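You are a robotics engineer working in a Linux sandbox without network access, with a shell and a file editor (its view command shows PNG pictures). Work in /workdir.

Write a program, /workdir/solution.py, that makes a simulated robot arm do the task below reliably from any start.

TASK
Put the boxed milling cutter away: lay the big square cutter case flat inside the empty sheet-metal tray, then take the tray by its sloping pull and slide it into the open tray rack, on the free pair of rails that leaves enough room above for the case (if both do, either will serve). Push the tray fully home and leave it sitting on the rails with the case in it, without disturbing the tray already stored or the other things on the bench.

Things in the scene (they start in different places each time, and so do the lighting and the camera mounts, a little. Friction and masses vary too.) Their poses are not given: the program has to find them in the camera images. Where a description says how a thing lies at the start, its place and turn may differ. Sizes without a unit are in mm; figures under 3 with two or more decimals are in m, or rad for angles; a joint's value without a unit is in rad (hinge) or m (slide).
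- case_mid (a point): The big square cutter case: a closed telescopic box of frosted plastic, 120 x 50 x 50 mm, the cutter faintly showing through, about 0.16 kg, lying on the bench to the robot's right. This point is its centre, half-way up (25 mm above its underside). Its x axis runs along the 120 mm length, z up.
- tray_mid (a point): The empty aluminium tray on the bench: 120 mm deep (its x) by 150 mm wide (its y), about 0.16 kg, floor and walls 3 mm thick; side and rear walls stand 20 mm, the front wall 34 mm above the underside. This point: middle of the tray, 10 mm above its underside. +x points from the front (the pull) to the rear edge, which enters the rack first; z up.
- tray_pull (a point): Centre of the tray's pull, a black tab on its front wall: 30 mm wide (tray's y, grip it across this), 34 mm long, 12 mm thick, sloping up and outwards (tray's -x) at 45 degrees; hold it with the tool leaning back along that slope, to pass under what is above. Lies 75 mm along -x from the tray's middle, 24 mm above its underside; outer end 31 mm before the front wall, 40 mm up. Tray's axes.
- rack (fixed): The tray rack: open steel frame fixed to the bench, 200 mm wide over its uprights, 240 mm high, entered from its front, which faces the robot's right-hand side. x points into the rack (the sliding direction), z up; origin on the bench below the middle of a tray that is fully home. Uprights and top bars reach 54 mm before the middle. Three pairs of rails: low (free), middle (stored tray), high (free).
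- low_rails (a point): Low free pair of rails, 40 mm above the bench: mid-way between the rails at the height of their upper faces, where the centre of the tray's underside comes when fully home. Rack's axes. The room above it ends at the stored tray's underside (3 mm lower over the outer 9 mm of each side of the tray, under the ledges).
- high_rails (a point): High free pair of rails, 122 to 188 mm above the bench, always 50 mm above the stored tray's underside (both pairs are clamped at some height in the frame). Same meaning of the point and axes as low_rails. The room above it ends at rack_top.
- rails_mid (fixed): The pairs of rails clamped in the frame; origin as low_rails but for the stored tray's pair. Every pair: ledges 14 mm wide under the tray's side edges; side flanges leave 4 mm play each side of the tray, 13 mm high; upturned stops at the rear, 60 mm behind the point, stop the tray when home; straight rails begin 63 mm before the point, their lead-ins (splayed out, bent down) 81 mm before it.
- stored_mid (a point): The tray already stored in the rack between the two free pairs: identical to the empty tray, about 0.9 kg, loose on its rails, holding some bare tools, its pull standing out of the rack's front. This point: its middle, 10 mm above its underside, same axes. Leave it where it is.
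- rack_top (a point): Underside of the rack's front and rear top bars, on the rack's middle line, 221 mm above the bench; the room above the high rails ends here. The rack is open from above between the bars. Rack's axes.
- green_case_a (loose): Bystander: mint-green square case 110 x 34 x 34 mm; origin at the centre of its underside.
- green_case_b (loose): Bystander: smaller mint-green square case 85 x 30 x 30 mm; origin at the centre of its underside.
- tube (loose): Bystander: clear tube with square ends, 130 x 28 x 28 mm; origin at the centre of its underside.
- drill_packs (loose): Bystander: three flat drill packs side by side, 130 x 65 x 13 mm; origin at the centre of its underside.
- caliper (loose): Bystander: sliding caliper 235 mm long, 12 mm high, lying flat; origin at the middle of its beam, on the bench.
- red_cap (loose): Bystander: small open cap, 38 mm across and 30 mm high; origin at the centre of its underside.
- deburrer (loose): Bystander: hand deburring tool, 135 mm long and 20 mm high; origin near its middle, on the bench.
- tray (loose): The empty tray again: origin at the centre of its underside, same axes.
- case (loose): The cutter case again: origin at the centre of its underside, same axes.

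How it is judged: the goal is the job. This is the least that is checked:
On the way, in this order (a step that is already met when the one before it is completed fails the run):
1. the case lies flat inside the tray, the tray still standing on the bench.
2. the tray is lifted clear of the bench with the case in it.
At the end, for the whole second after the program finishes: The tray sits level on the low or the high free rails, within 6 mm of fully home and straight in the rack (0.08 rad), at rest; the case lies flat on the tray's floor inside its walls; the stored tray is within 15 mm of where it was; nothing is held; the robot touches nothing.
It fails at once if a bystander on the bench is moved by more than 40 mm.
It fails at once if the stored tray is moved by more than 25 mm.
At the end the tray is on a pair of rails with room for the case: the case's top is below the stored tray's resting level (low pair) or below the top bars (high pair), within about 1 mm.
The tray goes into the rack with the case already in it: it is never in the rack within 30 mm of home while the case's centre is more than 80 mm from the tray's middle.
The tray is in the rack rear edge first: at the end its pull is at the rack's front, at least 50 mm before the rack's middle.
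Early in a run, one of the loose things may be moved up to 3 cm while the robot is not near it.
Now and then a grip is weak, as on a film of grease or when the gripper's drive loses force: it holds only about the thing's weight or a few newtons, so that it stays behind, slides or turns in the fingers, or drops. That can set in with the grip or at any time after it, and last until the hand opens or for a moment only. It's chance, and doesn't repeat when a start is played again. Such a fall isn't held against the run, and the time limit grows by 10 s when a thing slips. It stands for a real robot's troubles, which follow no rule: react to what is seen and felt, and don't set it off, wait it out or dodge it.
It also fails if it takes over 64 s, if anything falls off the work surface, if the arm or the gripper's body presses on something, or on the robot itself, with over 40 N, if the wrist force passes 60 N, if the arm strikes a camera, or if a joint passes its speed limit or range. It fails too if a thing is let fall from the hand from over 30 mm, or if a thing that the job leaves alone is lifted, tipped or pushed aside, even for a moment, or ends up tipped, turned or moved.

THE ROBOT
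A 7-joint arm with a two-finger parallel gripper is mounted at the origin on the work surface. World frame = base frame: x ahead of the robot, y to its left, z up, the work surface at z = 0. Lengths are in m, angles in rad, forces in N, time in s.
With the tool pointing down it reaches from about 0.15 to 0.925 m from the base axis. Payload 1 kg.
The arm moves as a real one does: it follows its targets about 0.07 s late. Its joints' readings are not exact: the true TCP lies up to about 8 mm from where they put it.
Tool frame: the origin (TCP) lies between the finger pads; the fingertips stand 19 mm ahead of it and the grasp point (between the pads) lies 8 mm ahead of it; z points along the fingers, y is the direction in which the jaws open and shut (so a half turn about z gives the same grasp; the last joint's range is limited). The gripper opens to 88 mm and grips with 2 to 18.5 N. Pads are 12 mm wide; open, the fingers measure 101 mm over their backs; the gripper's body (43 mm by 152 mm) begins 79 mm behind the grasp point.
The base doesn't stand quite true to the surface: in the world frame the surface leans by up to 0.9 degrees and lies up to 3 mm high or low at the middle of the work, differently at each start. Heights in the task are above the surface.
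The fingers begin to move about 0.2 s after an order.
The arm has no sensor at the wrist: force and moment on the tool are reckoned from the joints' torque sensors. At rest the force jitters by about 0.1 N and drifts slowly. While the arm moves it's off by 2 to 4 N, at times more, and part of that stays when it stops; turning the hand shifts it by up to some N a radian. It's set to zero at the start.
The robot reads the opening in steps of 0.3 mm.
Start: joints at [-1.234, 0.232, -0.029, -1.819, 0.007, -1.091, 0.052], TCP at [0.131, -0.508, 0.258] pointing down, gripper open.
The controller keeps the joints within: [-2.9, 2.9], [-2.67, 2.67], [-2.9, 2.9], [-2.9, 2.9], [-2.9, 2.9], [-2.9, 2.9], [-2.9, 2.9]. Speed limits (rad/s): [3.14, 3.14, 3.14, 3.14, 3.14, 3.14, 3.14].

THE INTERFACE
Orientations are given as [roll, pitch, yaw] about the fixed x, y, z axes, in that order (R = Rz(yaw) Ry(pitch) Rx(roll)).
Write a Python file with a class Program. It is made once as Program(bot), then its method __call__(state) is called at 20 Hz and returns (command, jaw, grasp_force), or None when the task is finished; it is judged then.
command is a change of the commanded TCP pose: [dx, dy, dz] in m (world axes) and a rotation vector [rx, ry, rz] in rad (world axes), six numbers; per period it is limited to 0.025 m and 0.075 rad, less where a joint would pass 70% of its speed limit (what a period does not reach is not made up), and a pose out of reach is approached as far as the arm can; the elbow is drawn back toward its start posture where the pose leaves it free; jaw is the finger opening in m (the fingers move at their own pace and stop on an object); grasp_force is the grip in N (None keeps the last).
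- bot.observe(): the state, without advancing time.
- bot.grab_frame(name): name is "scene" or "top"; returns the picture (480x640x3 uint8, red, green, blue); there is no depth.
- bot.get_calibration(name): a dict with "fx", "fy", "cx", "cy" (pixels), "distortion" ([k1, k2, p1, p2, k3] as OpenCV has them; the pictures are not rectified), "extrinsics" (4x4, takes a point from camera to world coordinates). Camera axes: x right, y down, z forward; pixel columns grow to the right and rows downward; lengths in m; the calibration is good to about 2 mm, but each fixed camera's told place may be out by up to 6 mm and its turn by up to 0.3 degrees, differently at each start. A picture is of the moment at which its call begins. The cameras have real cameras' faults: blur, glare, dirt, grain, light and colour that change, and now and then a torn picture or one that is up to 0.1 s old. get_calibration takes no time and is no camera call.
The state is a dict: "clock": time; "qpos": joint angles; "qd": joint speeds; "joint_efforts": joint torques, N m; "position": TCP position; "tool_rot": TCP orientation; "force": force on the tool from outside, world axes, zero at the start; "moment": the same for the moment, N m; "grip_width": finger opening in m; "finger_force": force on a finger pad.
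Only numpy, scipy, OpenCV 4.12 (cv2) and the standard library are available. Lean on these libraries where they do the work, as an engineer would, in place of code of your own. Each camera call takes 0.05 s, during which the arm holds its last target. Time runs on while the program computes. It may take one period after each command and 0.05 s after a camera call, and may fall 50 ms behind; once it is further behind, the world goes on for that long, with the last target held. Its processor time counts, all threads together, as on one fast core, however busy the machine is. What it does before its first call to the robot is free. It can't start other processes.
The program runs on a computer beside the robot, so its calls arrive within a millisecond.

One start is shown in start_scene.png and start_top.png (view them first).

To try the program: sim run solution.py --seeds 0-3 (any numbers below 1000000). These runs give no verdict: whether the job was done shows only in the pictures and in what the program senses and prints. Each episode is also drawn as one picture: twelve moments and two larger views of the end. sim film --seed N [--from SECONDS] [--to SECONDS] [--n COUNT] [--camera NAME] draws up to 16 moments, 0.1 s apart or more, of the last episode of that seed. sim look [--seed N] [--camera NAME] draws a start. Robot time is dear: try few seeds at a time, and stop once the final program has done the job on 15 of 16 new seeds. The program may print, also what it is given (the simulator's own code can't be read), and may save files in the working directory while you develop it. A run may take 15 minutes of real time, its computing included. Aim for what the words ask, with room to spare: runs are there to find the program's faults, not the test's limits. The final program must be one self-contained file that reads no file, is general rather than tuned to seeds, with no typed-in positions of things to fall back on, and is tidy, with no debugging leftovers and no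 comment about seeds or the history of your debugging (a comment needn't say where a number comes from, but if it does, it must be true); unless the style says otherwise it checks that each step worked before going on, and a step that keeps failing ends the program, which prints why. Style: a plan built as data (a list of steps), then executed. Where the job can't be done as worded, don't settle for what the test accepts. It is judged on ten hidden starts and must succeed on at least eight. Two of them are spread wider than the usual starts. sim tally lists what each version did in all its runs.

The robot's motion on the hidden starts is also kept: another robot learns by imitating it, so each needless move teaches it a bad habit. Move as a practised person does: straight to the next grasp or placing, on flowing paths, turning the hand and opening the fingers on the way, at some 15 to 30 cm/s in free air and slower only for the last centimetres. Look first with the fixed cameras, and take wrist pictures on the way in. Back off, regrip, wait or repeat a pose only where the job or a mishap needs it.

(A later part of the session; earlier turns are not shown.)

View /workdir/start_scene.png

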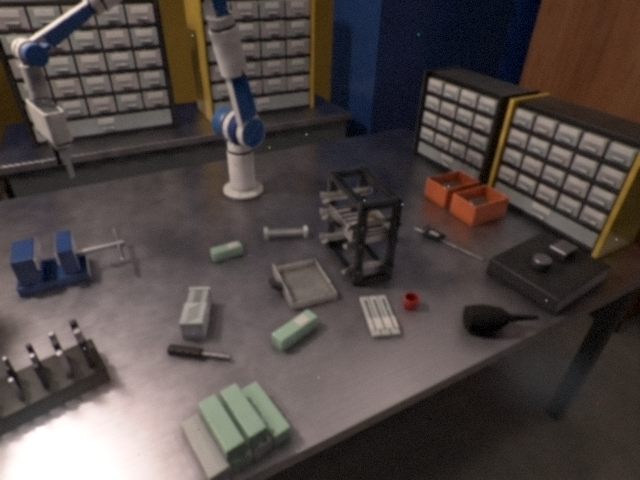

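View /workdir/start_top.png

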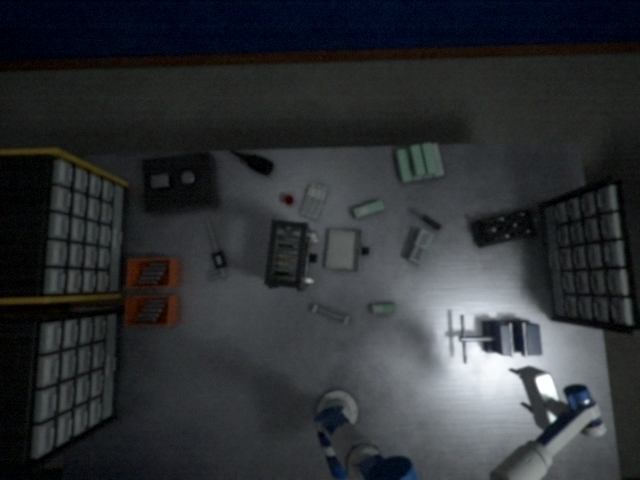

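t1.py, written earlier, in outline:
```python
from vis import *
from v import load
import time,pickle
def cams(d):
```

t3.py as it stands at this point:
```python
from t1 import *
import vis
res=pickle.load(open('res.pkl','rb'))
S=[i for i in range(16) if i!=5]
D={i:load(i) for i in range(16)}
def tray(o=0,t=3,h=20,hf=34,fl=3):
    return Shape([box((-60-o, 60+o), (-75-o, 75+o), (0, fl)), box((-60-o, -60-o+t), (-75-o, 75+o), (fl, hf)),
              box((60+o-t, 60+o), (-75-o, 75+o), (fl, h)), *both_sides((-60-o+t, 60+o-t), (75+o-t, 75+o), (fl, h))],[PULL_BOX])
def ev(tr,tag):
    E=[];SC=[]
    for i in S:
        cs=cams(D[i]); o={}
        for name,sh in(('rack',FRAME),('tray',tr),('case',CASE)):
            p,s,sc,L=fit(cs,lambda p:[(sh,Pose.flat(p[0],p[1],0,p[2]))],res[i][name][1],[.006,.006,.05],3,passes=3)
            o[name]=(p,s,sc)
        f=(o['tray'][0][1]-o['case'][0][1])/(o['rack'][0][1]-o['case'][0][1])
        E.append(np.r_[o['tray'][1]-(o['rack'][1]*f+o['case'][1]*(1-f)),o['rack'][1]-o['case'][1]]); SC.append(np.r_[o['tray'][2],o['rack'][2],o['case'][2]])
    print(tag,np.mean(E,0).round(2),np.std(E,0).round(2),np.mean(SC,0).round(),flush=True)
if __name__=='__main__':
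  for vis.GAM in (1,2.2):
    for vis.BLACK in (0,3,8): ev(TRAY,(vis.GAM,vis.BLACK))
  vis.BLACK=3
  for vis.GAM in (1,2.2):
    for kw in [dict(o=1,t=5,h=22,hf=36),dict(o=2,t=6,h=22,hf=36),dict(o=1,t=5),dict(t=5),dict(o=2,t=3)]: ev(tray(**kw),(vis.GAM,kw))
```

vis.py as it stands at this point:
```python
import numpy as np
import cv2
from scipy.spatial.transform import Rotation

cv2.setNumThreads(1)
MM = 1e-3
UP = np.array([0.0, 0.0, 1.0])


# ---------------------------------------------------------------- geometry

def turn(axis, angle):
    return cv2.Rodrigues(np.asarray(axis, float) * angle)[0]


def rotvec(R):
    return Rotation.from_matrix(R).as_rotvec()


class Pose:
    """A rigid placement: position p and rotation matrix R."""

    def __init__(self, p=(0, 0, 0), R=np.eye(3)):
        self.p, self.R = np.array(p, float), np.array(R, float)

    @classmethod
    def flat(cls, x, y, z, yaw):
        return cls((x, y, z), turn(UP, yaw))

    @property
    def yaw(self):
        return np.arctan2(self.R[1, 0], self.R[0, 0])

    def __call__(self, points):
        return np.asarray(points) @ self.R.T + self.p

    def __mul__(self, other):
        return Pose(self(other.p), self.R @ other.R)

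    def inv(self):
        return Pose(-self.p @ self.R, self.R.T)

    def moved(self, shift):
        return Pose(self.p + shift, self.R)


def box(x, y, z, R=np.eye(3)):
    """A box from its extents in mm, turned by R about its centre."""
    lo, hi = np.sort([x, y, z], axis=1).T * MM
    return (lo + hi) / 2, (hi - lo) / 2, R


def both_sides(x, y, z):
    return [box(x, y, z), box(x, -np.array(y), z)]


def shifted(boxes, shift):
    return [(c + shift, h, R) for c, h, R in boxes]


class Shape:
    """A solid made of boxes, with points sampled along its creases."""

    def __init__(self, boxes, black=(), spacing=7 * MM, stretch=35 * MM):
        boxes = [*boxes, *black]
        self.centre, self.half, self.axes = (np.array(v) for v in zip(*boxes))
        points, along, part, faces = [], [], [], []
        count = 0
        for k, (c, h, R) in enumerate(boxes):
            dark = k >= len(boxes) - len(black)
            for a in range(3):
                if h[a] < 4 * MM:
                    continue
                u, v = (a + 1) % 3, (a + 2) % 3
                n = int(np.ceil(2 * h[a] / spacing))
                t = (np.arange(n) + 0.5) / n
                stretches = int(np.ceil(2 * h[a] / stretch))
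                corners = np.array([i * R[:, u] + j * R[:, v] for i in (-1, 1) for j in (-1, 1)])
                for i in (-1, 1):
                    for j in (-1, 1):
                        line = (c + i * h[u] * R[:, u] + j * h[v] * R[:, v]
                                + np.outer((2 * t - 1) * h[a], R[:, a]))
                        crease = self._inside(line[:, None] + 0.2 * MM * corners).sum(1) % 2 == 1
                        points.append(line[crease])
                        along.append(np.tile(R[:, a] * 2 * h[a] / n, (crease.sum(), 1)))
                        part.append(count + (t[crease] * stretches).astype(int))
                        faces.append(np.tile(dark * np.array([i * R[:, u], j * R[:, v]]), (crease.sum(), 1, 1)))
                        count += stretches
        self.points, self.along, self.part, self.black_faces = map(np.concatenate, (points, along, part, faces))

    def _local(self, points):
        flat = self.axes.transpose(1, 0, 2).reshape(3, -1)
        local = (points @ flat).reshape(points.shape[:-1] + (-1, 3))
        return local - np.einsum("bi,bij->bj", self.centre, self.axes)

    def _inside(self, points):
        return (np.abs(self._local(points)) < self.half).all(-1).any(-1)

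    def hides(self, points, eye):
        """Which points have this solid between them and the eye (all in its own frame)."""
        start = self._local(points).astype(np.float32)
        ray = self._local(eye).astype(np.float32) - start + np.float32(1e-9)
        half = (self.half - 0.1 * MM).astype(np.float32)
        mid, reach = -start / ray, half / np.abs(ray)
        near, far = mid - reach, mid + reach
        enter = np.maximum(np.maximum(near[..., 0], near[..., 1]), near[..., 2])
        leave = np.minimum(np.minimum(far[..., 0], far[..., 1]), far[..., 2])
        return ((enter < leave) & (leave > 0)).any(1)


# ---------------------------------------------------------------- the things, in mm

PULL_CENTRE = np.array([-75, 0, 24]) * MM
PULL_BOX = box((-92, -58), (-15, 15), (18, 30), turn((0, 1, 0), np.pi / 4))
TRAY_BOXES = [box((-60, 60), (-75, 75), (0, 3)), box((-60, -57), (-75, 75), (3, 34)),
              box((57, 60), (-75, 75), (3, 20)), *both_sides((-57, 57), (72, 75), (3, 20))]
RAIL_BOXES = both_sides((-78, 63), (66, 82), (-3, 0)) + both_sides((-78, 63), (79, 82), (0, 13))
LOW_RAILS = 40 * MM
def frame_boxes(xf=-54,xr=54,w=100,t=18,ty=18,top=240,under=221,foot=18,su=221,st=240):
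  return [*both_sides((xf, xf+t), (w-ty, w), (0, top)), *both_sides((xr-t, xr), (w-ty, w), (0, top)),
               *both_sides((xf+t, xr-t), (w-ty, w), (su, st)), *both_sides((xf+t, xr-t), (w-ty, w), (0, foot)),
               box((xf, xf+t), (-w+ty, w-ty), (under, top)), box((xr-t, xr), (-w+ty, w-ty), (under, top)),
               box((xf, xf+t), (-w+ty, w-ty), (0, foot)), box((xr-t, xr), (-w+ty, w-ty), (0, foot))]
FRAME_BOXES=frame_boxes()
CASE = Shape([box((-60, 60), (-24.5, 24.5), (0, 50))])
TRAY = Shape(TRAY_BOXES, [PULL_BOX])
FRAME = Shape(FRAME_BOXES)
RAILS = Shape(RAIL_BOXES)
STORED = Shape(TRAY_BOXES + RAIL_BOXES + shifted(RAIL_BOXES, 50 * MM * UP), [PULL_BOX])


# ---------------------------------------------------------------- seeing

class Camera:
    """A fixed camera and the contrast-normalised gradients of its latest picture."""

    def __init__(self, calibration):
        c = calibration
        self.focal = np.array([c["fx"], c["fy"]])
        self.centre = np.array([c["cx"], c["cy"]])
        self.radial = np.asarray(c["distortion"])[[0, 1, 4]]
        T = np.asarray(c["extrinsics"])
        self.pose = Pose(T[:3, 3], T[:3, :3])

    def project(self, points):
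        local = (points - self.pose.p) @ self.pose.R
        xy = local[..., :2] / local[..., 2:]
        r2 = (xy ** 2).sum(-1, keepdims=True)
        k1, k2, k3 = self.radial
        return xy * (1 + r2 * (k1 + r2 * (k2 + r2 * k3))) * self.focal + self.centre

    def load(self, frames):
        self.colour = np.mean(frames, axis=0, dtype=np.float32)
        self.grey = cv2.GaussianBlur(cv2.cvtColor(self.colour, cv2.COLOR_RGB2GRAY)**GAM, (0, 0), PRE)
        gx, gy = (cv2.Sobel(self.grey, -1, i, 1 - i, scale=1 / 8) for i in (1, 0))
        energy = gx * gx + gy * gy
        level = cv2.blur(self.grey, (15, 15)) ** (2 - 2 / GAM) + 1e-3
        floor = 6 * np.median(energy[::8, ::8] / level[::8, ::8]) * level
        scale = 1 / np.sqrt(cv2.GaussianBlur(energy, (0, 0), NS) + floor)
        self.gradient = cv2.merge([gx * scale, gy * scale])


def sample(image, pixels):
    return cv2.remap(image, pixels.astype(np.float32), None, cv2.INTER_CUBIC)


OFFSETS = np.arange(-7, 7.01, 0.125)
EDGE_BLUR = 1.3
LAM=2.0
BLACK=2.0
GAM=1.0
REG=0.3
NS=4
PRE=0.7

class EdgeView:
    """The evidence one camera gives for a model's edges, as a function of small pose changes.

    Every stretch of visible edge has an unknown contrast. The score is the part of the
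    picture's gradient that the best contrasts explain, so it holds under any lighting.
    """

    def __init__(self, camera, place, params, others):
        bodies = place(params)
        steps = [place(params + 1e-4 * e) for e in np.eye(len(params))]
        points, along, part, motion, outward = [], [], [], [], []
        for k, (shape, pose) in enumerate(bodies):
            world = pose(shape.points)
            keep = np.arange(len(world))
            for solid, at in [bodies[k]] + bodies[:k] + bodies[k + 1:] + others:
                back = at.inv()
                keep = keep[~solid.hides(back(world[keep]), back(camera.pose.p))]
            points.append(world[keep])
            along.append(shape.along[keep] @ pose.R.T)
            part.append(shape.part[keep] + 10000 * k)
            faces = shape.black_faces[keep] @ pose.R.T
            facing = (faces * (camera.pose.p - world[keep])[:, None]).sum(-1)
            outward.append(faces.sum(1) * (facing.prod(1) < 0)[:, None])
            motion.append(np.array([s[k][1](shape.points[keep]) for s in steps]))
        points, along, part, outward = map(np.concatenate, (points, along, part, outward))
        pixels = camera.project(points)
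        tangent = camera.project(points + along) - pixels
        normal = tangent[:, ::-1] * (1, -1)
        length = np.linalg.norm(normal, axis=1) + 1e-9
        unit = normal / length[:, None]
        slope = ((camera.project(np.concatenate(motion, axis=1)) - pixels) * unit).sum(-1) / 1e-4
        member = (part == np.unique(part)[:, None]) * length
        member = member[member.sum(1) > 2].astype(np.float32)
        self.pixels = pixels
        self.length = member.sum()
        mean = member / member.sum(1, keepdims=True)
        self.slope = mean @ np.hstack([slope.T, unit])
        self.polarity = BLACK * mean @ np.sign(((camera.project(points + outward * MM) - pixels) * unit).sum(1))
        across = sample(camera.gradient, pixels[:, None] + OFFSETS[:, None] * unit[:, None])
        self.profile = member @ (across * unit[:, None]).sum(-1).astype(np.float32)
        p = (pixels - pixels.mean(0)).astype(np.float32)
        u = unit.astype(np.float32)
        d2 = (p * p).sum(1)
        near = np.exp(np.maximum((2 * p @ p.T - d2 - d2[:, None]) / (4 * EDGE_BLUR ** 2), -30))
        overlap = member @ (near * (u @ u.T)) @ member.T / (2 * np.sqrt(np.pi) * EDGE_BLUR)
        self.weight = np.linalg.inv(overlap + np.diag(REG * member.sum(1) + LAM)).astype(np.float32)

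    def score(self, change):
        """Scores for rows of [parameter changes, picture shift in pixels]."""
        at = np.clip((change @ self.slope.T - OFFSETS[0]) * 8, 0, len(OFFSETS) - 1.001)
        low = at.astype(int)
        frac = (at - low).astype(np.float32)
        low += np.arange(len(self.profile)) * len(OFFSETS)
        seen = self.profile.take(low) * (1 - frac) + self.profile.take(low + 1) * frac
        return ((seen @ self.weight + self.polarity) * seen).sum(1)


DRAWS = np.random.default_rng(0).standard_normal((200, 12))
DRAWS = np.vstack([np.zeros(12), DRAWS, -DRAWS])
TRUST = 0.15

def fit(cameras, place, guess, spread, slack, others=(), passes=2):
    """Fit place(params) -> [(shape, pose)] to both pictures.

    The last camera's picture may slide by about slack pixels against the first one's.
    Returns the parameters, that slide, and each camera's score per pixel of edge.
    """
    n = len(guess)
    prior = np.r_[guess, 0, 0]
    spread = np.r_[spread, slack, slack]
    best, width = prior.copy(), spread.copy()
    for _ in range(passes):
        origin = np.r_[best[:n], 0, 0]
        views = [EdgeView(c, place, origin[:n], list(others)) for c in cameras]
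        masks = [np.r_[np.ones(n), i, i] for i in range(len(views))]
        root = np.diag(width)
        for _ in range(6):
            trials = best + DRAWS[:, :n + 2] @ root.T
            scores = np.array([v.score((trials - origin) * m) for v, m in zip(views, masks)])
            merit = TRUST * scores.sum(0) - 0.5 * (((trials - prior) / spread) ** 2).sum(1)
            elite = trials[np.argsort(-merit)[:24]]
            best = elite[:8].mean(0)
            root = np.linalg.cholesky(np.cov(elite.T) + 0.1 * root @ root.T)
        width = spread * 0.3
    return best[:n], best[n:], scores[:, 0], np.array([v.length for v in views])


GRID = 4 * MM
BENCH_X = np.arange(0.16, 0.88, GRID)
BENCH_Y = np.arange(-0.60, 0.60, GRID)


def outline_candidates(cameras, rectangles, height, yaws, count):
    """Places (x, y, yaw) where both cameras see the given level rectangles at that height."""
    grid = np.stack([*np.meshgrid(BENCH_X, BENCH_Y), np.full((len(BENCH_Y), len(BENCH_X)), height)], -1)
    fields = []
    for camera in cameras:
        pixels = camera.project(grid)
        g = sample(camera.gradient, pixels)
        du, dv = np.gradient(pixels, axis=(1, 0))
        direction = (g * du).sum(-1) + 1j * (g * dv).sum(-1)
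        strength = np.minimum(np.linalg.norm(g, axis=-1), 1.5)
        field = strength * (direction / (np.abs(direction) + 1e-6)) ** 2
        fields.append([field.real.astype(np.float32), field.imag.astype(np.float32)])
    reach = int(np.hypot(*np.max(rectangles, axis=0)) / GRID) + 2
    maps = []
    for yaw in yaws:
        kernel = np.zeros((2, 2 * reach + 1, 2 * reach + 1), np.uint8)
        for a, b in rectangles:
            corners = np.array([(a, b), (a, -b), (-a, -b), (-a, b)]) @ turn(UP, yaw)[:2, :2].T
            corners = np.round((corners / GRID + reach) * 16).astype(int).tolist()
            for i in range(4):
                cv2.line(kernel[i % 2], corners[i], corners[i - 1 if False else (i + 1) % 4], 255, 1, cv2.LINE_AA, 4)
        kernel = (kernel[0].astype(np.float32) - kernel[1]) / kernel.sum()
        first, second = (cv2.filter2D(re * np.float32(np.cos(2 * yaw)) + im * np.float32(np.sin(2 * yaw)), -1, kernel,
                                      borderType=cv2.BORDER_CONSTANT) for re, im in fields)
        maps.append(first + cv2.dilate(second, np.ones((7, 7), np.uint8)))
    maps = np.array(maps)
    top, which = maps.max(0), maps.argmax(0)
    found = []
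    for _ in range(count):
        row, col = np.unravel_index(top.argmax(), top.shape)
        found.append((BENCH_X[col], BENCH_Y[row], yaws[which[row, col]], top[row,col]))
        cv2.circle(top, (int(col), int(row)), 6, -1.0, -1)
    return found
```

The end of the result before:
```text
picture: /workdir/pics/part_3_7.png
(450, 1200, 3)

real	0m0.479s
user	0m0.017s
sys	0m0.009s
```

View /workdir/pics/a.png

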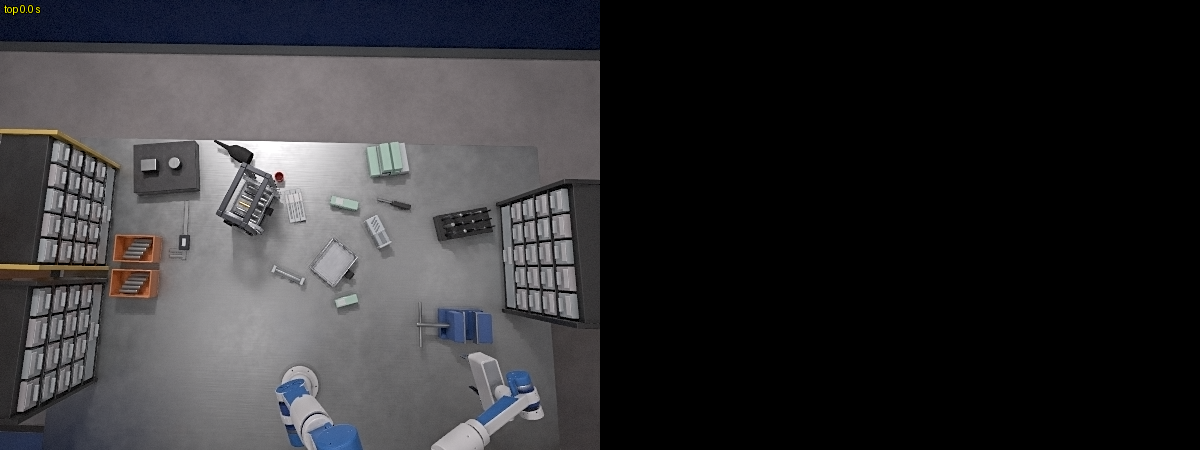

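```bash
cd /workdir; export OMP_NUM_THREADS=1 OPENBLAS_NUM_THREADS=1; mkdir -p sharp
for s in $(seq 0 31); do for c in top scene; do f=$(sim film --seed $s --from 0 --to 0.1 --n 1 --camera $c | awk '{print $2}'); mv $f sharp/${s}_$c.png; done; done
cat > t10.py <<'E'
from t1 import *
F={(s,n):cv2.imread(f'sharp/{s}_{n}.png')[:,:600,::-1] for s in range(32) for n in('top','scene')}
def hp(a):
    g=np.log(cv2.cvtColor(np.float32(a),cv2.COLOR_RGB2GRAY)+10); g=cv2.GaussianBlur(g,(0,0),1.5)-cv2.GaussianBlur(g,(0,0),5); return g/g.std()
def warp(im,c,dx=0,dy=0,k=1):
    u,v=np.meshgrid((np.arange(640*k)+.5)/k-.5,(np.arange(480*k)+.5)/k-.5); K=np.array([[c['fx'],0,c['cx']],[0,c['fy'],c['cy']],[0,0,1]])
    xy=cv2.undistortPoints(np.stack([u,v],-1).reshape(-1,1,2),K,c['distortion']).reshape(480*k,640*k,2)
    return cv2.remap(im,np.float32(xy*c['fy']*600/640+[299.5+dx,224.5+dy]),None,cv2.INTER_CUBIC)
d=load(0); W={k:hp(warp(F[k],d[k[1]])) for k in F}
out={}
for i in range(32):
    d=load(i); h=hp(np.mean(d['top_im'],0)); s=max(range(32),key=lambda s:(W[s,'top']*h).mean()); o=[]
    for n in('top','scene'):
        h=hp(np.mean(d[n+'_im'],0)); m=np.zeros((480,640),np.uint8); m[130:400,140:480]=1
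        M=cv2.findTransformECC(h,W[s,n],np.eye(2,3,dtype=np.float32),cv2.MOTION_AFFINE,(3,30,1e-5),m,1)[1]; o+=[(M@[320,260,1]-[320,260]).round(2),(M[:,:2].ravel()*1000-[1000,0,0,1000]).round()]
        out[i,n]=warp(F[s,n],d[n],k=2)
    out[i]=s; print(i,s,*o)
pickle.dump(out,open('sharp.pkl','wb'))
E
python3 t10.py
```

```text
0 0 [ 0.04 -0.09] [-7.  3.  1. -6.] [ 0.31 -0.65] [-21.   1.  -1. -23.]
1 4 [ 0.1  -0.16] [-7.  1.  0. -8.] [ 0.22 -0.54] [-20.  -2.   0. -21.]
2 1 [-0.04 -0.01] [-8.  1.  1. -7.] [ 0.14 -0.54] [-20.  -2.  -1. -23.]
3 2 [-0.  -0.2] [-7.  4. -0. -6.] [ 0.12 -0.56] [-20.  -4.   0. -22.]
4 3 [-0.07 -0.35] [-7.  2. -0. -9.] [ 0.18 -0.6 ] [-20.  -2.   1. -21.]
5 8 [ 0.04 -0.17] [ -8.   0.   1. -11.] [ 0.05 -0.5 ] [-20.  -3.  -0. -20.]
6 6 [-0.02 -0.12] [-8. -1.  1. -8.] [ 0.18 -0.44] [-19.  -2.  -1. -22.]
7 5 [0.1  0.01] [-8.  4.  0. -4.] [ 0.07 -0.61] [-22.  -5.  -0. -23.]
8 7 [-0.03 -0.29] [-8. -1.  1. -8.] [ 0.19 -0.3 ] [-19.  -2.   0. -20.]
9 10 [-0.01 -0.23] [-7.  1.  1. -8.] [ 0.07 -0.59] [-19.  -3.  -0. -22.]
10 9 [-0.1   0.04] [-7.  2.  0. -6.] [ 0.21 -0.56] [-19.  -2.   1. -22.]
11 11 [ 0.04 -0.04] [-8. -0.  1. -8.] [ 0.15 -0.46] [-21.  -3.  -1. -21.]
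12 12 [ 0.12 -0.3 ] [-7.  0.  1. -7.] [ 0.11 -0.48] [-20.  -4.   1. -19.]
13 14 [ 0.18 -0.25] [-7.  2.  2. -8.] [ 0.1  -0.49] [-19.  -3.   0. -20.]
14 15 [ 0.16 -0.27] [-8.  1.  2. -9.] [ 0.15 -0.48] [-19.  -3.   1. -20.]
15 13 [-0.05 -0.26] [-8.  1.  0. -8.] [ 0.08 -0.57] [-20.  -3.   2. -21.]
16 18 [-0.   -0.12] [-6. -1. -0. -8.] [ 0.18 -0.47] [-19.  -2.   0. -21.]
17 16 [ 0.1  -0.17] [-7.  1.  2. -7.] [ 0.23 -0.49] [-18.  -3.   1. -21.]
18 17 [-0.07 -0.04] [-7.  1.  1. -7.] [ 0.13 -0.57] [-19.  -3.   0. -23.]
19 19 [ 0.09 -0.26] [-7.  0.  1. -8.] [ 0.11 -0.43] [-19.  -3.   1. -20.]
20 22 [ 0.02 -0.28] [-7.  0.  1. -8.] [ 0.12 -0.52] [-20.  -1.   1. -20.]
21 20 [ 0.07 -0.09] [-8. -0.  1. -9.] [ 0.11 -0.44] [-20.  -3.   0. -20.]
22 21 [ 0.03 -0.3 ] [-8. -0.  1. -9.] [ 0.12 -0.29] [-19.  -3.  -1. -20.]
23 23 [ 0.04 -0.3 ] [-8.  3.  1. -9.] [ 0.17 -0.47] [-19.  -2.   1. -19.]
24 24 [-0.13 -0.26] [-7.  3. -0. -6.] [ 0.14 -0.48] [-20.  -3.   0. -22.]
25 25 [ 0.19 -0.29] [ -7.   3.   2. -10.] [ 0.15 -0.47] [-19.  -3.   1. -19.]
26 27 [ 0.2  -0.28] [-7.  2.  2. -9.] [ 0.16 -0.45] [-19.  -2.   1. -19.]
27 26 [ 0.02 -0.1 ] [-8.  1.  0. -8.] [ 0.12 -0.33] [-20.  -3.  -0. -20.]
28 29 [-0.13 -0.43] [-7.  3. -0. -9.] [ 0.1  -0.49] [-20.  -2.   1. -21.]
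29 30 [ 0.1  -0.31] [-8.  1.  1. -7.] [ 0.15 -0.59] [-19.  -3.   2. -20.]
30 28 [ 0.15 -0.28] [-7.  3.  2. -9.] [ 0.15 -0.51] [-19.  -1.   1. -19.]
31 31 [ 0.02 -0.08] [-8.  1.  1. -9.] [ 0.11 -0.54] [-20.  -3.  -0. -21.]
```

```bash
cd /workdir; export OMP_NUM_THREADS=1 OPENBLAS_NUM_THREADS=1
cat > t11.py <<'E'
from t3 import *
SH=pickle.load(open('sharp.pkl','rb'))
def sharpcams(i):
    d=load(i); cs=[]
    for n,A,t in(('top',[[-7.3,1.2],[.9,-8]],[.04,-.19]),('scene',[[-19.5,-2.4],[.4,-20.7]],[.14,-.5])):
        A=np.eye(2)+np.array(A)/1000; c0=np.array([640.5,520.5]); M=np.c_[A,c0+2*np.array(t)-A@c0]
        c=Camera(d[n]); c.focal=c.focal*2; c.centre=c.centre*2+.5
        c.load([cv2.warpAffine(SH[i,n],M,(1280,960),flags=cv2.INTER_CUBIC|cv2.WARP_INVERSE_MAP)]); cs.append(c)
    return cs
if __name__=='__main__':
  vis.BLACK=0; vis.NS=8; vis.EDGE_BLUR=1.0; vis.PRE=.6
  ref={};ims=[];ims2=[]
  for i in range(32):
    d=load(i); c1=[Camera(d[n]) for n in('top','scene')]; cs=sharpcams(i); vis.NS=4
    for c,s in zip(c1,cs): c.load([cv2.resize(s.colour,(640,480),interpolation=cv2.INTER_AREA)])
    vis.NS=8; ref[i]={}; o=[]
    for name,sh,rect,h,yaws in[('rack',FRAME,[(.054,.1),(.036,.082)],.24,np.radians(np.arange(30,151,5))),('tray',TRAY,[(.059,.074)],.016,np.radians(np.arange(0,180,6))),('case',CASE,[(.06,.024)],.05,np.radians(np.arange(-45,45,6)))]:
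        pl=lambda p:[(sh,Pose.flat(p[0],p[1],0,p[2]))]
        C=[c for c in outline_candidates(c1,rect,h,yaws,3) if c[0]<.72]
        b=max((fit(c1,pl,c[:3],[.006,.006,.06],2.5) for c in C),key=lambda r:r[2].sum())
        b=max((fit(cs,pl,b[0]+[a,e,0],[.004,.004,.04],6,passes=3) for a in(-.003,.003) for e in(-.003,.003)),key=lambda r:r[2].sum())
        ref[i][name]=(b[0],b[1]/2); o+=[b[0].round(3),(b[1]/2).round(1)]
        if name=='tray' and i<6: ims.append(np.vstack([draw(cs[k],pl(b[0]),b[1]*k,size=80,Z=2) for k in(0,1)]))
        if name=='rack' and i in(2,5,9,10): ims2.append(np.vstack([draw(cs[k],pl(b[0]),b[1]*k,size=120,Z=2) for k in(0,1)]))
    print(i,*o)
  pickle.dump(ref,open('ref.pkl','wb')); cv2.imwrite('pics/a.png',np.hstack(ims)[...,::-1]); cv2.imwrite('pics/b.png',np.hstack(ims2)[...,::-1])
E
python3 t11.py
```

View /workdir/pics/a.png

View /workdir/pics/b.png

```text
0 [0.492 0.315 1.045] [-1.8 -3.6] [ 0.592 -0.174  1.033] [-2.  -2.9] [ 0.524 -0.397 -0.286] [-2.6 -3. ]
1 [0.536 0.294 1.087] [-0.2 -3.2] [ 0.633 -0.089  1.055] [-0.7 -1.7] [ 0.432 -0.4   -0.229] [-1.4 -1.8]
2 [0.482 0.317 1.475] [-1.9  2.9] [0.575 0.024 1.184] [-2.1  3.8] [ 0.538 -0.233 -0.007] [2.  2.7]
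3 [0.588 0.303 1.087] [-2.1 -0.2] [ 0.53  -0.054  1.394] [ 0.1 -0.6] [ 0.529 -0.269 -0.365] [0.5 0.1]
4 [0.452 0.281 1.312] [0.8 3. ] [ 0.591 -0.072  1.773] [1.5 1.1] [ 0.403 -0.399 -0.284] [1.1 3. ]
5 [0.455 0.218 1.402] [1.  4.4] [ 0.484 -0.139  1.094] [1.3 2.3] [ 0.374 -0.3    0.033] [1.4 3.1]
6 [0.558 0.158 1.124] [ 0.7 -0.7] [0.463 0.008 1.425] [ 1.2 -0.4] [ 0.521 -0.398  0.222] [0.7 0.1]
7 [0.476 0.345 1.164] [-1.1  0.3] [ 0.528 -0.159  0.916] [-1.   0.9] [ 0.428 -0.327 -0.41 ] [-2.6  2.6]
8 [0.666 0.197 1.152] [ 1.4 -0.1] [ 0.459 -0.12   0.914] [ 1.1 -1.1] [ 0.58  -0.288  0.469] [ 1.1 -0.3]
9 [0.565 0.277 1.111] [ 1.5 -0.5] [0.443 0.003 1.813] [ 1.9 -1.7] [ 0.446 -0.256  0.413] [1.5 0.4]
10 [0.572 0.212 1.392] [-1.  1.] [ 0.512 -0.062  1.363] [-1.8 -3.2] [ 0.485 -0.313  0.177] [-1.3 -2.4]
11 [0.43  0.285 1.068] [-0.5  2.1] [ 0.432 -0.027  1.481] [-1.2  2.1] [ 0.471 -0.426 -0.223] [-2.5  2.2]
12 [0.434 0.181 1.131] [-0.9  4.4] [ 0.582 -0.138  1.132] [-0.8  2.8] [ 0.481 -0.328 -0.28 ] [-1.2  2.6]
13 [0.556 0.241 1.439] [-0.8  2.4] [ 0.644 -0.151  1.335] [-0.9  0.4] [ 0.398 -0.209 -0.095] [-1.2 -0.2]
14 [0.488 0.203 1.069] [-0.7  2.1] [ 0.442 -0.005  1.261] [-0.   2.2] [ 0.561 -0.223  0.571] [-0.5  3.4]
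15 [0.563 0.148 1.166] [-2.3 -0.9] [0.488 0.019 1.091] [-1.8 -0.7] [ 0.544 -0.43  -0.078] [-1.4 -0.2]
16 [0.657 0.165 1.205] [2.1 2.3] [ 0.459 -0.048  1.323] [0.6 1.8] [ 0.485 -0.363  0.118] [-0.4  2.2]
17 [0.665 0.21  1.345] [4.6 3.2] [ 0.531 -0.026  1.108] [ 3.9 -0.5] [ 0.403 -0.291  0.072] [ 4.4 -0. ]
18 [0.465 0.138 1.218] [-0.1  3.1] [ 0.451 -0.074  0.931] [-1.   3.2] [ 0.515 -0.435 -0.48 ] [-1.1  2. ]
19 [0.594 0.169 1.079] [-2.7  0. ] [ 0.589 -0.113  0.975] [-3.  -1.3] [ 0.553 -0.379  0.364] [1.4 3.1]
20 [0.506 0.203 1.341] [0.7 1.1] [ 0.508 -0.089  1.392] [ 1.6 -0.8] [ 0.382 -0.376  0.055] [ 1.1 -1.7]
21 [0.501 0.321 1.29 ] [1.  3.1] [ 0.552 -0.183  1.1  ] [1.4 0.6] [ 0.464 -0.36  -0.41 ] [ 2.3 -1.2]
22 [0.591 0.287 1.082] [-4.2  0.2] [ 0.507 -0.136  1.304] [-3.4 -2.1] [ 0.375 -0.381 -0.195] [-3.9 -2.7]
23 [0.663 0.267 1.1  ] [1.1 0.4] [ 0.531 -0.122  1.178] [ 2.3 -1.9] [ 0.393 -0.357  0.091] [ 2.8 -1.9]
24 [0.52  0.158 1.277] [-0.8  5. ] [ 0.636 -0.165  1.279] [-2.3  2.8] [ 0.342 -0.237 -0.154] [-2.   6.4]
25 [0.636 0.101 1.21 ] [0.3 4.7] [ 0.44  -0.003  1.228] [1.9 0.7] [ 0.479 -0.208  0.038] [-0.6  0.7]
26 [0.573 0.326 1.199] [0.7 1.1] [ 0.616 -0.104  1.027] [2.  0.3] [ 0.635 -0.279  0.008] [ 2.8 -0.3]
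27 [0.479 0.315 1.373] [1.6 1.6] [ 0.576 -0.003  0.89 ] [0.9 2.7] [ 0.526 -0.302  0.264] [1.6 3.2]
28 [0.476 0.229 1.167] [0.5 2.8] [ 0.475 -0.099  0.925] [-0.2  1.7] [ 0.66  -0.243  0.535] [-1.2  1.7]
29 [0.61  0.333 1.316] [1.3 2.2] [ 0.557 -0.086  1.279] [2.7 2.4] [ 0.419 -0.283  0.199] [2.1 1.5]
30 [0.49  0.198 1.471] [1.2 2.1] [ 0.628 -0.115  1.182] [0.5 0. ] [ 0.536 -0.306  0.267] [ 0.9 -0.2]
31 [0.629 0.153 1.263] [-4.1 -2.3] [ 0.666 -0.072  0.907] [-2.5 -2.8] [ 0.534 -0.397  0.233] [-4.  -1.7]
```

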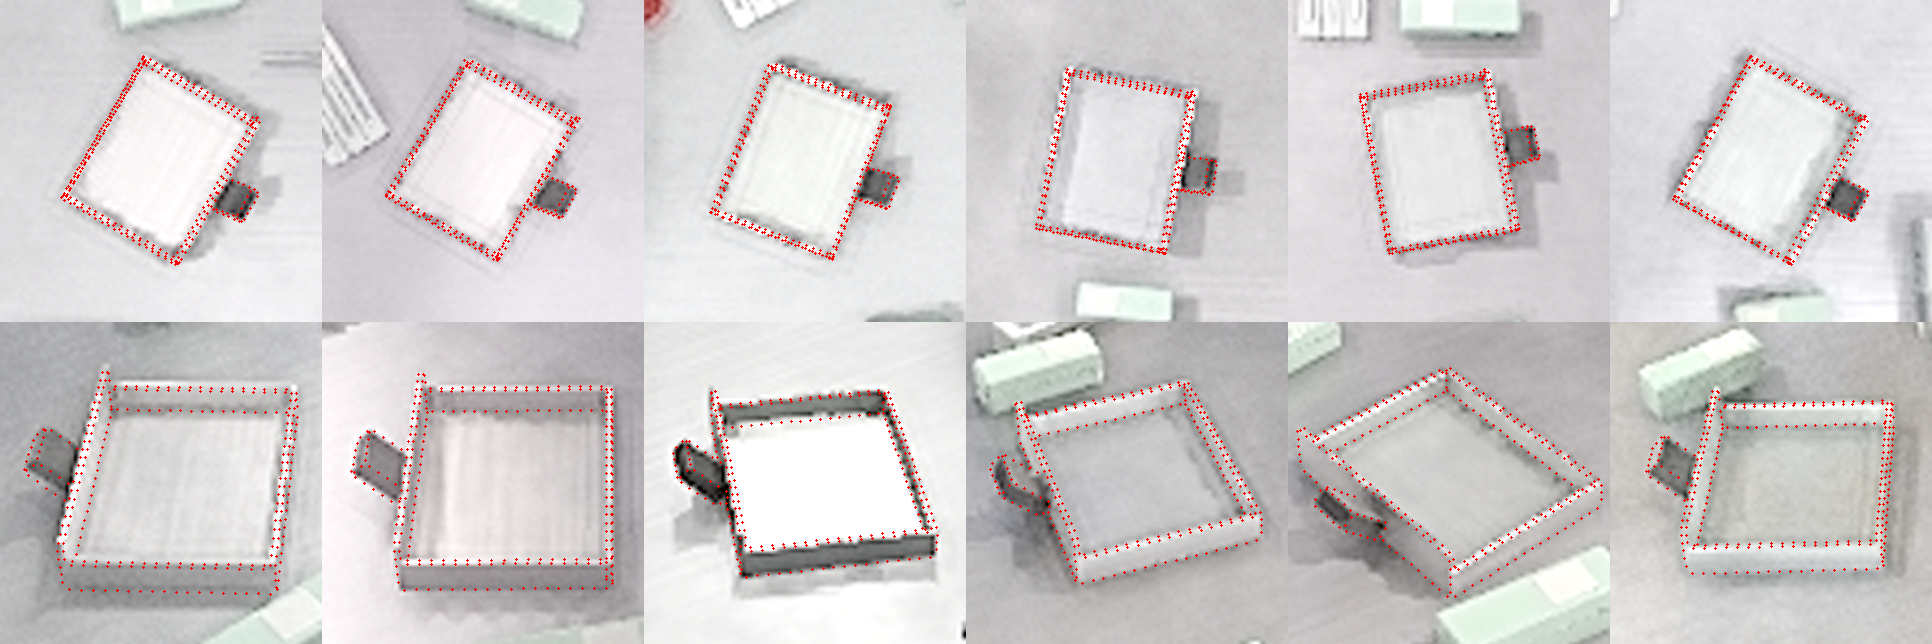

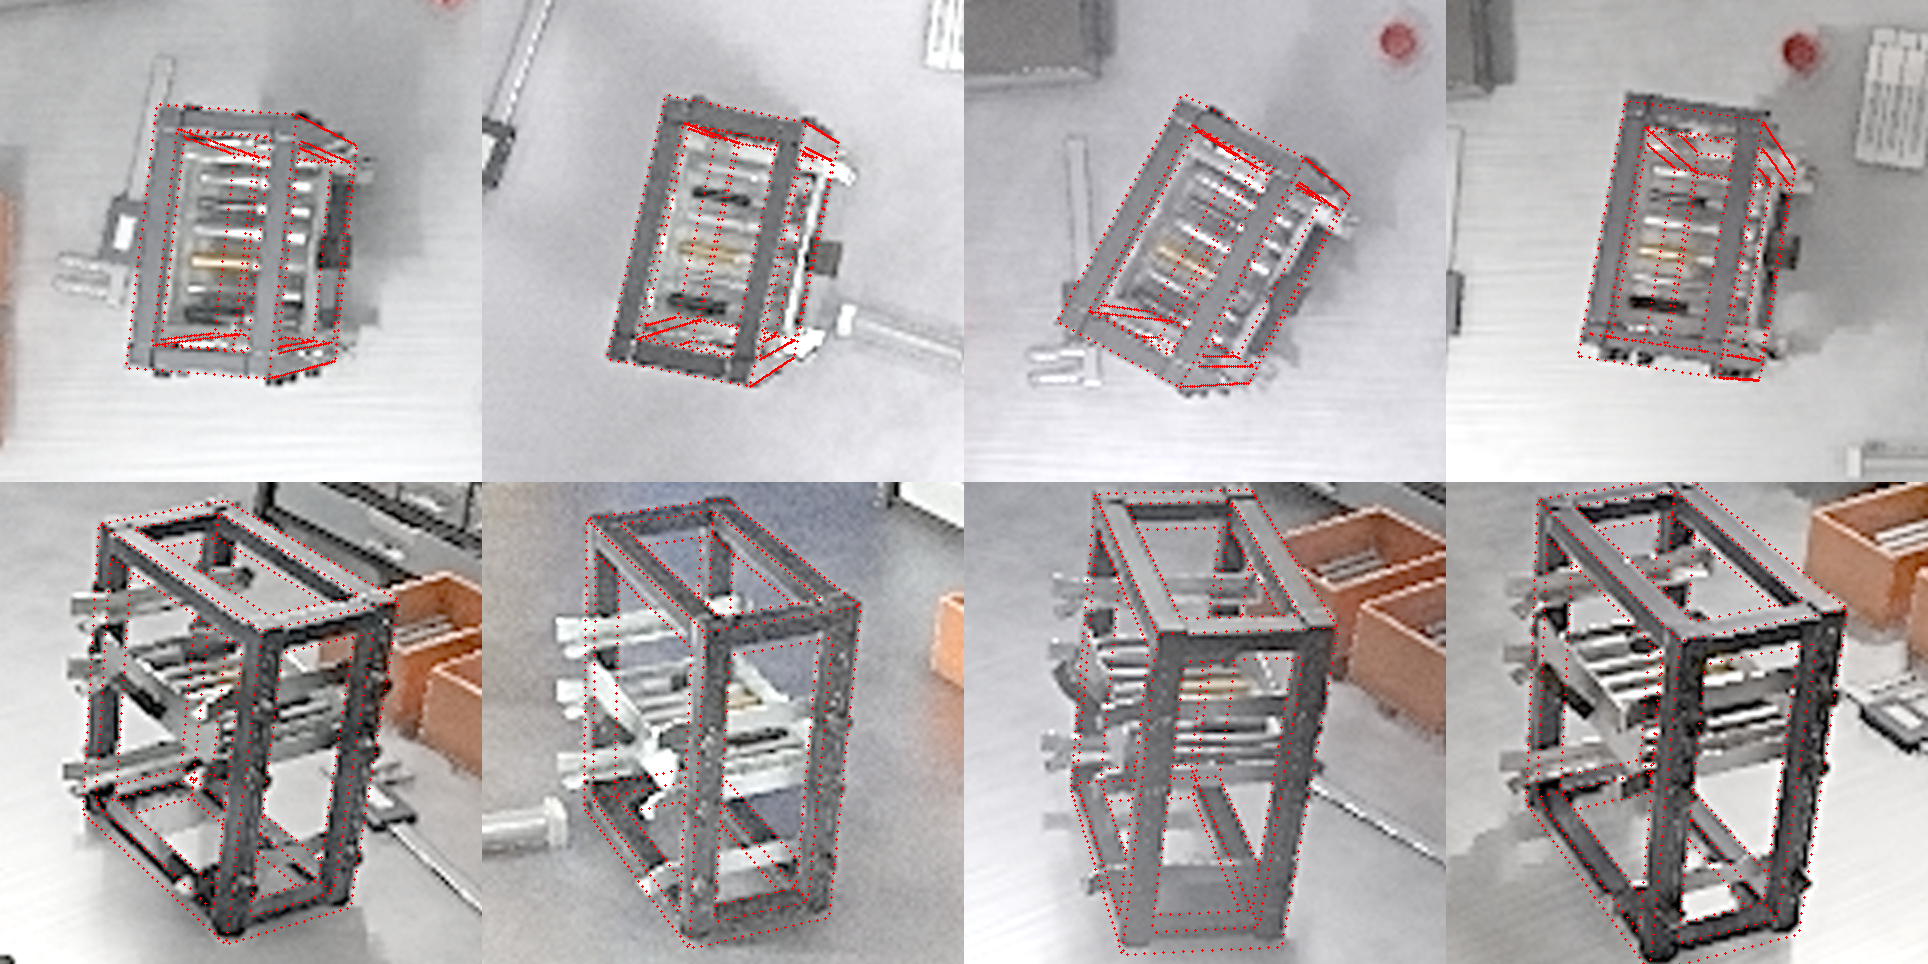

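```bash
cd /workdir; export OMP_NUM_THREADS=1 OPENBLAS_NUM_THREADS=1
cat > t12.py <<'E'
from t11 import *
from multiprocessing import Pool
ref=pickle.load(open('ref.pkl','rb'))
vis.BLACK=0; vis.NS=8; vis.EDGE_BLUR=1.2; vis.PRE=.8
I=list(range(0,32,2)); CS={i:sharpcams(i) for i in I}
def fb(xf,xr,w,t,ty,top,under,su,st,f0,f1,s0,s1,ut):
  return [*both_sides((xf, xf+t), (w-ty, w), (0, ut)), *both_sides((xr-t, xr), (w-ty, w), (0, ut)),
               *both_sides((xf+t, xr-t), (w-ty, w), (su, st)), *both_sides((xf+t, xr-t), (w-ty, w), (s0, s1)),
               box((xf, xf+t), (-w+ty, w-ty), (under, top)), box((xr-t, xr), (-w+ty, w-ty), (under, top)),
               box((xf, xf+t), (-w+ty, w-ty), (f0, f1)), box((xr-t, xr), (-w+ty, w-ty), (f0, f1))]
def ev(k):
    F=Shape(fb(**k),spacing=.008); tot=0
    for i in I:
        r=fit(CS[i],lambda p:[(F,Pose.flat(p[0],p[1],0,p[2]))],ref[i]['rack'][0],[.003,.003,.02],6,passes=2); tot+=r[2].sum()
    return tot/len(I)
k=dict(xf=-54,xr=54,w=98,t=16,ty=16,top=237,under=221,su=221,st=237,f0=2,f1=18,s0=2,s1=18,ut=237)
with Pool(4) as P:
  for it in range(2):
    for n in [['w'],['t'],['ty'],['xr'],['top','st','ut'],['under','su'],['f0','s0'],['f1','s1'],['su'],['f1'],['f0']]:
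        ds=(-4,-2,0,2,4) if it==0 else (-1,0,1)
        ks=[{**k,**{m:k[m]+d for m in n}} for d in ds]; sc=P.map(ev,ks); k=ks[int(np.argmax(sc))]; print(n,np.round(sc),k[n[0]],flush=True)
print(k)
E
python3 t12.py
```

```text
['w'] [2702. 2784. 2889. 2983. 2850.] 100
['t'] [2531. 2618. 2983. 3130. 2814.] 18
['ty'] [3050. 3143. 3130. 3109. 2997.] 14
['xr'] [2696. 2973. 3143. 2954. 2775.] 54
['top', 'st', 'ut'] [3186. 3222. 3143. 3005. 2879.] 235
['under', 'su'] [3061. 3159. 3222. 3215. 3171.] 221
['f0', 's0'] [3199. 3201. 3222. 3239. 3243.] 6
['f1', 's1'] [3239. 3261. 3243. 3199. 3178.] 16
['su'] [3197. 3232. 3261. 3238. 3204.] 221
['f1'] [3233. 3257. 3261. 3245. 3229.] 16
['f0'] [3239. 3249. 3261. 3262. 3248.] 8
['w'] [3251. 3262. 3147.] 100
['t'] [3238. 3262. 3110.] 18
['ty'] [3214. 3262. 3289.] 15
['xr'] [3227. 3289. 3259.] 54
['top', 'st', 'ut'] [3281. 3289. 3259.] 235
['under', 'su'] [3252. 3289. 3310.] 222
['f0', 's0'] [3316. 3310. 3292.] 7
['f1', 's1'] [3310. 3316. 3311.] 16
['su'] [3319. 3316. 3298.] 221
['f1'] [3320. 3319. 3307.] 15
['f0'] [3320. 3320. 3317.] 7
{'xf': -54, 'xr': 54, 'w': 100, 't': 18, 'ty': 15, 'top': 235, 'under': 222, 'su': 221, 'st': 235, 'f0': 7, 'f1': 15, 's0': 5, 's1': 16, 'ut': 235}
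```

```bash
cd /workdir; export OMP_NUM_THREADS=1 OPENBLAS_NUM_THREADS=1
python3 - <<'E'
import re
s=open('vis.py').read()
a=s.index('def frame_boxes'); b=s.index('CASE = Shape')
s=s[:a]+'''FRAME_BOXES = [*both_sides((-54, -36), (84, 100), (0, 236)), *both_sides((36, 54), (84, 100), (0, 236)),
               *both_sides((-36, 36), (84, 100), (221, 236)), *both_sides((-36, 36), (84, 100), (4, 16)),
               box((-54, -36), (-84, 84), (221, 236)), box((36, 54), (-84, 84), (221, 236)),
               box((-54, -36), (-84, 84), (4, 16)), box((36, 54), (-84, 84), (4, 16))]
'''+s[b:]
open('vis.py','w').write(s)
E
cat > t13.py <<'E'
from t11 import *
from multiprocessing import Pool
ref=pickle.load(open('ref.pkl','rb'))
vis.BLACK=6; vis.NS=8; vis.EDGE_BLUR=1.2; vis.PRE=.8
def rk(p): 
    P=Pose.flat(p[0],p[1],0,p[2]); return [(FRAME,P),(RAILS,P*Pose((0,0,.04))),(STORED,P*Pose((0,0,p[3])))]
def job(i):
    cs=sharpcams(i); r={}
    vis.BLACK=2
    hs=np.arange(.072,.139,.006)
    b=fit(cs,lambda p:rk([*p,.1])[:1],ref[i]['rack'][0],[.005,.005,.02],6,passes=3)
    cs[1].centre=cs[1].centre+b[1]; s0=b[1]
    R=[fit(cs,rk,[*b[0],h],[.002,.002,.01,.003],1,passes=1) for h in hs]; b=max(R,key=lambda r:r[2].sum()); prof=np.round([r[2].sum()-b[2].sum() for r in R])
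    b=fit(cs,rk,b[0],[.002,.002,.01,.002],1); r['rack']=(b[0],(b[1]+s0)/2)
    vis.BLACK=8
    for name,sh in(('tray',TRAY),('case',CASE)):
        pl=lambda p:[(sh,Pose.flat(p[0],p[1],0,p[2]))]
        b=max((fit(cs,pl,ref[i][name][0]+[a,e,0],[.004,.004,.03],2.5,passes=3) for a in(-.008,0,.008) for e in(-.008,0,.008)),key=lambda r:r[2].sum())
        r[name]=(b[0],(b[1]+s0)/2)
    print(i,*[x for v in r.values() for x in(v[0].round(3),v[1].round(1))],prof.astype(int),flush=True)
    return r
with Pool(4) as P: pickle.dump(P.map(job,range(32),1),open('ref2.pkl','wb'))
E
python3 - <<'E' 
import numpy as np
np.set_printoptions(linewidth=250)
exec(open('/workdir/t13.py').read())
E
```

```text
3 [0.589 0.304 1.088 0.086] [-2.2 -2.1] [ 0.534 -0.055  1.388] [-0.3 -1.6] [ 0.529 -0.27  -0.334] [0.3 0.1] [ -827  -257     0  -197  -278 -1095  -976  -962 -1187 -1293 -1225 -1366]
1 [0.536 0.295 1.084 0.124] [-0.5 -2.8] [ 0.633 -0.089  1.054] [-0.5 -1.8] [ 0.432 -0.4   -0.23 ] [-1.4 -1.8] [-1084 -1056 -1133 -1257 -1173  -804  -535  -151   -56    -3     0  -148]
2 [0.48  0.317 1.472 0.126] [-1.8  2.1] [0.576 0.024 1.189] [-2.2  3.7] [ 0.538 -0.234  0.002] [-3.3  5.4] [-1361 -1294 -1279 -1282 -1260 -1242 -1255  -286   -51     0   -26  -519]
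0 [0.493 0.315 1.049 0.121] [-2.4 -2.6] [ 0.593 -0.174  1.034] [-1.8 -4.1] [ 0.524 -0.396 -0.309] [-2.5 -3. ] [-1093 -1218 -1144  -603  -676  -541  -518   -51   -83   -74     0  -664]
4 [0.453 0.283 1.316 0.104] [0.2 1.8] [ 0.591 -0.071  1.778] [1.5 1.1] [ 0.403 -0.398 -0.282] [0.9 3. ] [-1308 -1321 -1081  -762  -197  -125     0  -113  -889  -977  -967  -970]
5 [0.455 0.218 1.403 0.102] [0.9 2.8] [ 0.485 -0.139  1.097] [1.4 2.3] [ 0.374 -0.3    0.035] [1.4 3.1] [ -933  -912  -906  -133   -54     0   -73  -195  -726 -1108 -1173 -1341]
6 [0.558 0.159 1.121 0.078] [ 0.6 -0.7] [0.463 0.008 1.427] [ 1.  -0.6] [ 0.521 -0.398  0.222] [0.7 0.1] [  -88     0  -118 -1006  -998 -1133 -1327 -1490 -1748 -1634 -1651 -1817]
7 [0.475 0.347 1.178 0.099] [-1.5 -1.1] [ 0.526 -0.158  0.912] [-1.3  1.6] [ 0.434 -0.33  -0.406] [-2.2  1. ] [-938 -786 -402 -155    0  -14 -129 -519 -558 -568 -513 -714]
8 [0.667 0.198 1.154 0.073] [ 1.3 -2.1] [ 0.459 -0.12   0.914] [ 1.5 -1. ] [ 0.58  -0.288  0.469] [ 1.  -0.4] [    0   -42  -226 -1074 -1090 -1131 -1416 -1593 -1756 -1768 -1885 -1906]
9 [0.562 0.28  1.116 0.117] [ 1.5 -1.4] [0.439 0.006 1.823] [ 1.8 -0.5] [ 0.447 -0.256  0.419] [1.5 0.4] [-1457 -1524 -1452 -1412 -1339 -1180  -330  -234  -145  -117     0 -1059]
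10 [0.567 0.214 1.395 0.128] [-0.1  0.9] [ 0.508 -0.061  1.365] [-1.4 -2.3] [ 0.484 -0.313  0.18 ] [-1.1 -2.1] [-1199 -1145 -1097  -926  -890  -898  -871  -885  -191     0    -7  -187]
11 [0.431 0.286 1.066 0.078] [-0.7  2.4] [ 0.431 -0.027  1.486] [-1.1  2.1] [ 0.47  -0.427 -0.224] [-1.9  2. ] [  -72     0  -122  -330  -803 -1036 -1005 -1241 -1590 -1490 -1562 -1573]
12 [0.434 0.182 1.131 0.117] [-1.   3.4] [ 0.582 -0.137  1.134] [-0.8  2.7] [ 0.481 -0.328 -0.288] [-1.2  2.7] [-1442  -997  -965  -963  -817  -812  -276   -52     0   -14  -762  -856]
13 [0.557 0.241 1.444 0.123] [-1.2  0.7] [ 0.644 -0.151  1.336] [-0.9  0.5] [ 0.398 -0.208 -0.104] [-1.2 -0.1] [-1490 -1282 -1242 -1213 -1003  -969  -421  -104   -11     0   -67  -922]
15 [0.563 0.148 1.162 0.113] [-2.4 -0.7] [0.488 0.019 1.092] [-1.8 -0.8] [ 0.544 -0.429 -0.08 ] [-1.4 -0.2] [-872 -952 -941 -718 -669 -218  -14    0 -128 -424 -664 -688]
14 [0.489 0.204 1.07  0.119] [-0.9  0.8] [ 0.442 -0.005  1.263] [-0.1  2.3] [ 0.561 -0.224  0.577] [-0.5  3.4] [-1053 -1090  -896  -959  -777  -820   -14     0   -58   -55  -370  -593]
16 [0.658 0.166 1.215 0.134] [1.1 0.9] [ 0.459 -0.048  1.323] [0.6 1.9] [ 0.485 -0.363  0.119] [-0.3  2.2] [-1649 -1427 -1537 -1501 -1573 -1087 -1008 -1057  -383   -87     0  -209]
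18 [0.464 0.139 1.22  0.101] [-0.4  1.9] [ 0.451 -0.074  0.932] [-1.1  3.2] [ 0.509 -0.432 -0.487] [-2.   4.3] [-743 -727 -691 -169  -49    0 -157 -426 -381 -542 -438 -691]
17 [0.666 0.211 1.349 0.116] [4. 1.] [ 0.531 -0.025  1.122] [4.4 0.6] [ 0.403 -0.291  0.095] [ 4.7 -0.1] [-1640 -1485 -1447 -1149  -964  -783  -249   -35     0   -84 -1114  -827]
19 [0.595 0.169 1.082 0.124] [-2.9 -2. ] [ 0.59  -0.112  0.98 ] [-3.2 -1.3] [ 0.57  -0.372  0.353] [-3.6 -0.6] [-1501 -1500 -1257 -1211 -1022 -1041  -925  -158   -83     0   -21  -648]
20 [0.507 0.204 1.341 0.13 ] [ 0.4 -0.3] [ 0.508 -0.089  1.388] [ 1.9 -0.9] [ 0.382 -0.376  0.053] [ 1.1 -1.6] [-1612 -1467 -1553 -1110 -1215 -1045 -1062  -572  -234     0  -136  -312]
21 [0.501 0.322 1.285 0.079] [0.7 1.9] [ 0.552 -0.182  1.106] [ 1.3 -0.4] [ 0.464 -0.36  -0.41 ] [ 2.1 -1.1] [ -107     0   -88  -192 -1029 -1113 -1094 -1367 -1378 -1419 -1465 -1481]
22 [0.591 0.288 1.089 0.099] [ 2.6 -2.3] [ 0.505 -0.145  1.303] [ 0.4 -3.2] [ 0.362 -0.395 -0.182] [ 2.8 -2.3] [-362 -477 -333 -129  -85  -64    0 -288 -329 -364 -480 -429]
23 [0.665 0.267 1.098 0.085] [ 1.1 -1.4] [ 0.531 -0.122  1.176] [ 2.3 -1.8] [ 0.393 -0.357  0.091] [ 2.8 -1.9] [-1092   -37     0   -28  -118 -1159 -1191 -1240 -1392 -1155 -1524 -1548]
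24 [0.52  0.159 1.283 0.13 ] [-1.4  2.2] [ 0.635 -0.165  1.279] [-2.2  3.2] [ 0.342 -0.237 -0.155] [-2.6  3.8] [-1357 -1375 -1307 -1119 -1116 -1107 -1049  -780  -303  -105     0  -181]
25 [0.637 0.101 1.208 0.137] [0.4 3. ] [0.442 0.002 1.231] [0.  1.2] [ 0.479 -0.208  0.039] [-0.7  0.8] [-1684 -1651 -1681 -1483 -1490 -1605 -1186 -1106 -1095  -244   -79     0]
26 [0.575 0.326 1.198 0.073] [ 0.8 -1. ] [ 0.617 -0.104  1.03 ] [2.  0.3] [ 0.634 -0.279  0.006] [ 2.8 -0.2] [    0   -57  -163  -927 -1003  -989 -1521 -1575 -1576 -1536 -1373 -1791]
27 [0.477 0.316 1.368 0.115] [1.6 2.5] [ 0.574 -0.005  0.893] [1.9 2.7] [ 0.526 -0.302  0.269] [1.7 3.3] [-1506 -1491 -1288 -1261  -904  -220   -51     0   -40   -93 -1197 -1180]
28 [0.475 0.23  1.168 0.099] [0.5 3.1] [ 0.475 -0.099  0.926] [-0.1  1.8] [ 0.66  -0.242  0.533] [-1.3  1.8] [-1204 -1115  -984  -109   -42   -31     0  -541  -659 -1165 -1216 -1547]
29 [0.611 0.335 1.331 0.094] [0.4 0. ] [ 0.559 -0.084  1.264] [2.  2.2] [ 0.419 -0.283  0.2  ] [2.1 1.5] [ -960  -895  -141     0    -4  -133  -434  -950  -869 -1023  -877  -821]
30 [0.49  0.198 1.476 0.101] [0.6 0.4] [ 0.628 -0.114  1.181] [0.4 0.1] [ 0.536 -0.306  0.267] [ 0.9 -0.2] [-1359 -1290 -1164   -88   -66     0  -140 -1318 -1196 -1236 -1278 -1611]
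31 [0.63  0.153 1.262 0.077] [-3.9 -3.2] [ 0.666 -0.071  0.909] [-3.9 -3.3] [ 0.535 -0.397  0.235] [-4.3 -2.2] [    0   -43  -123  -765  -792  -992 -1045 -1243 -1508 -1600 -1905 -1864]
```

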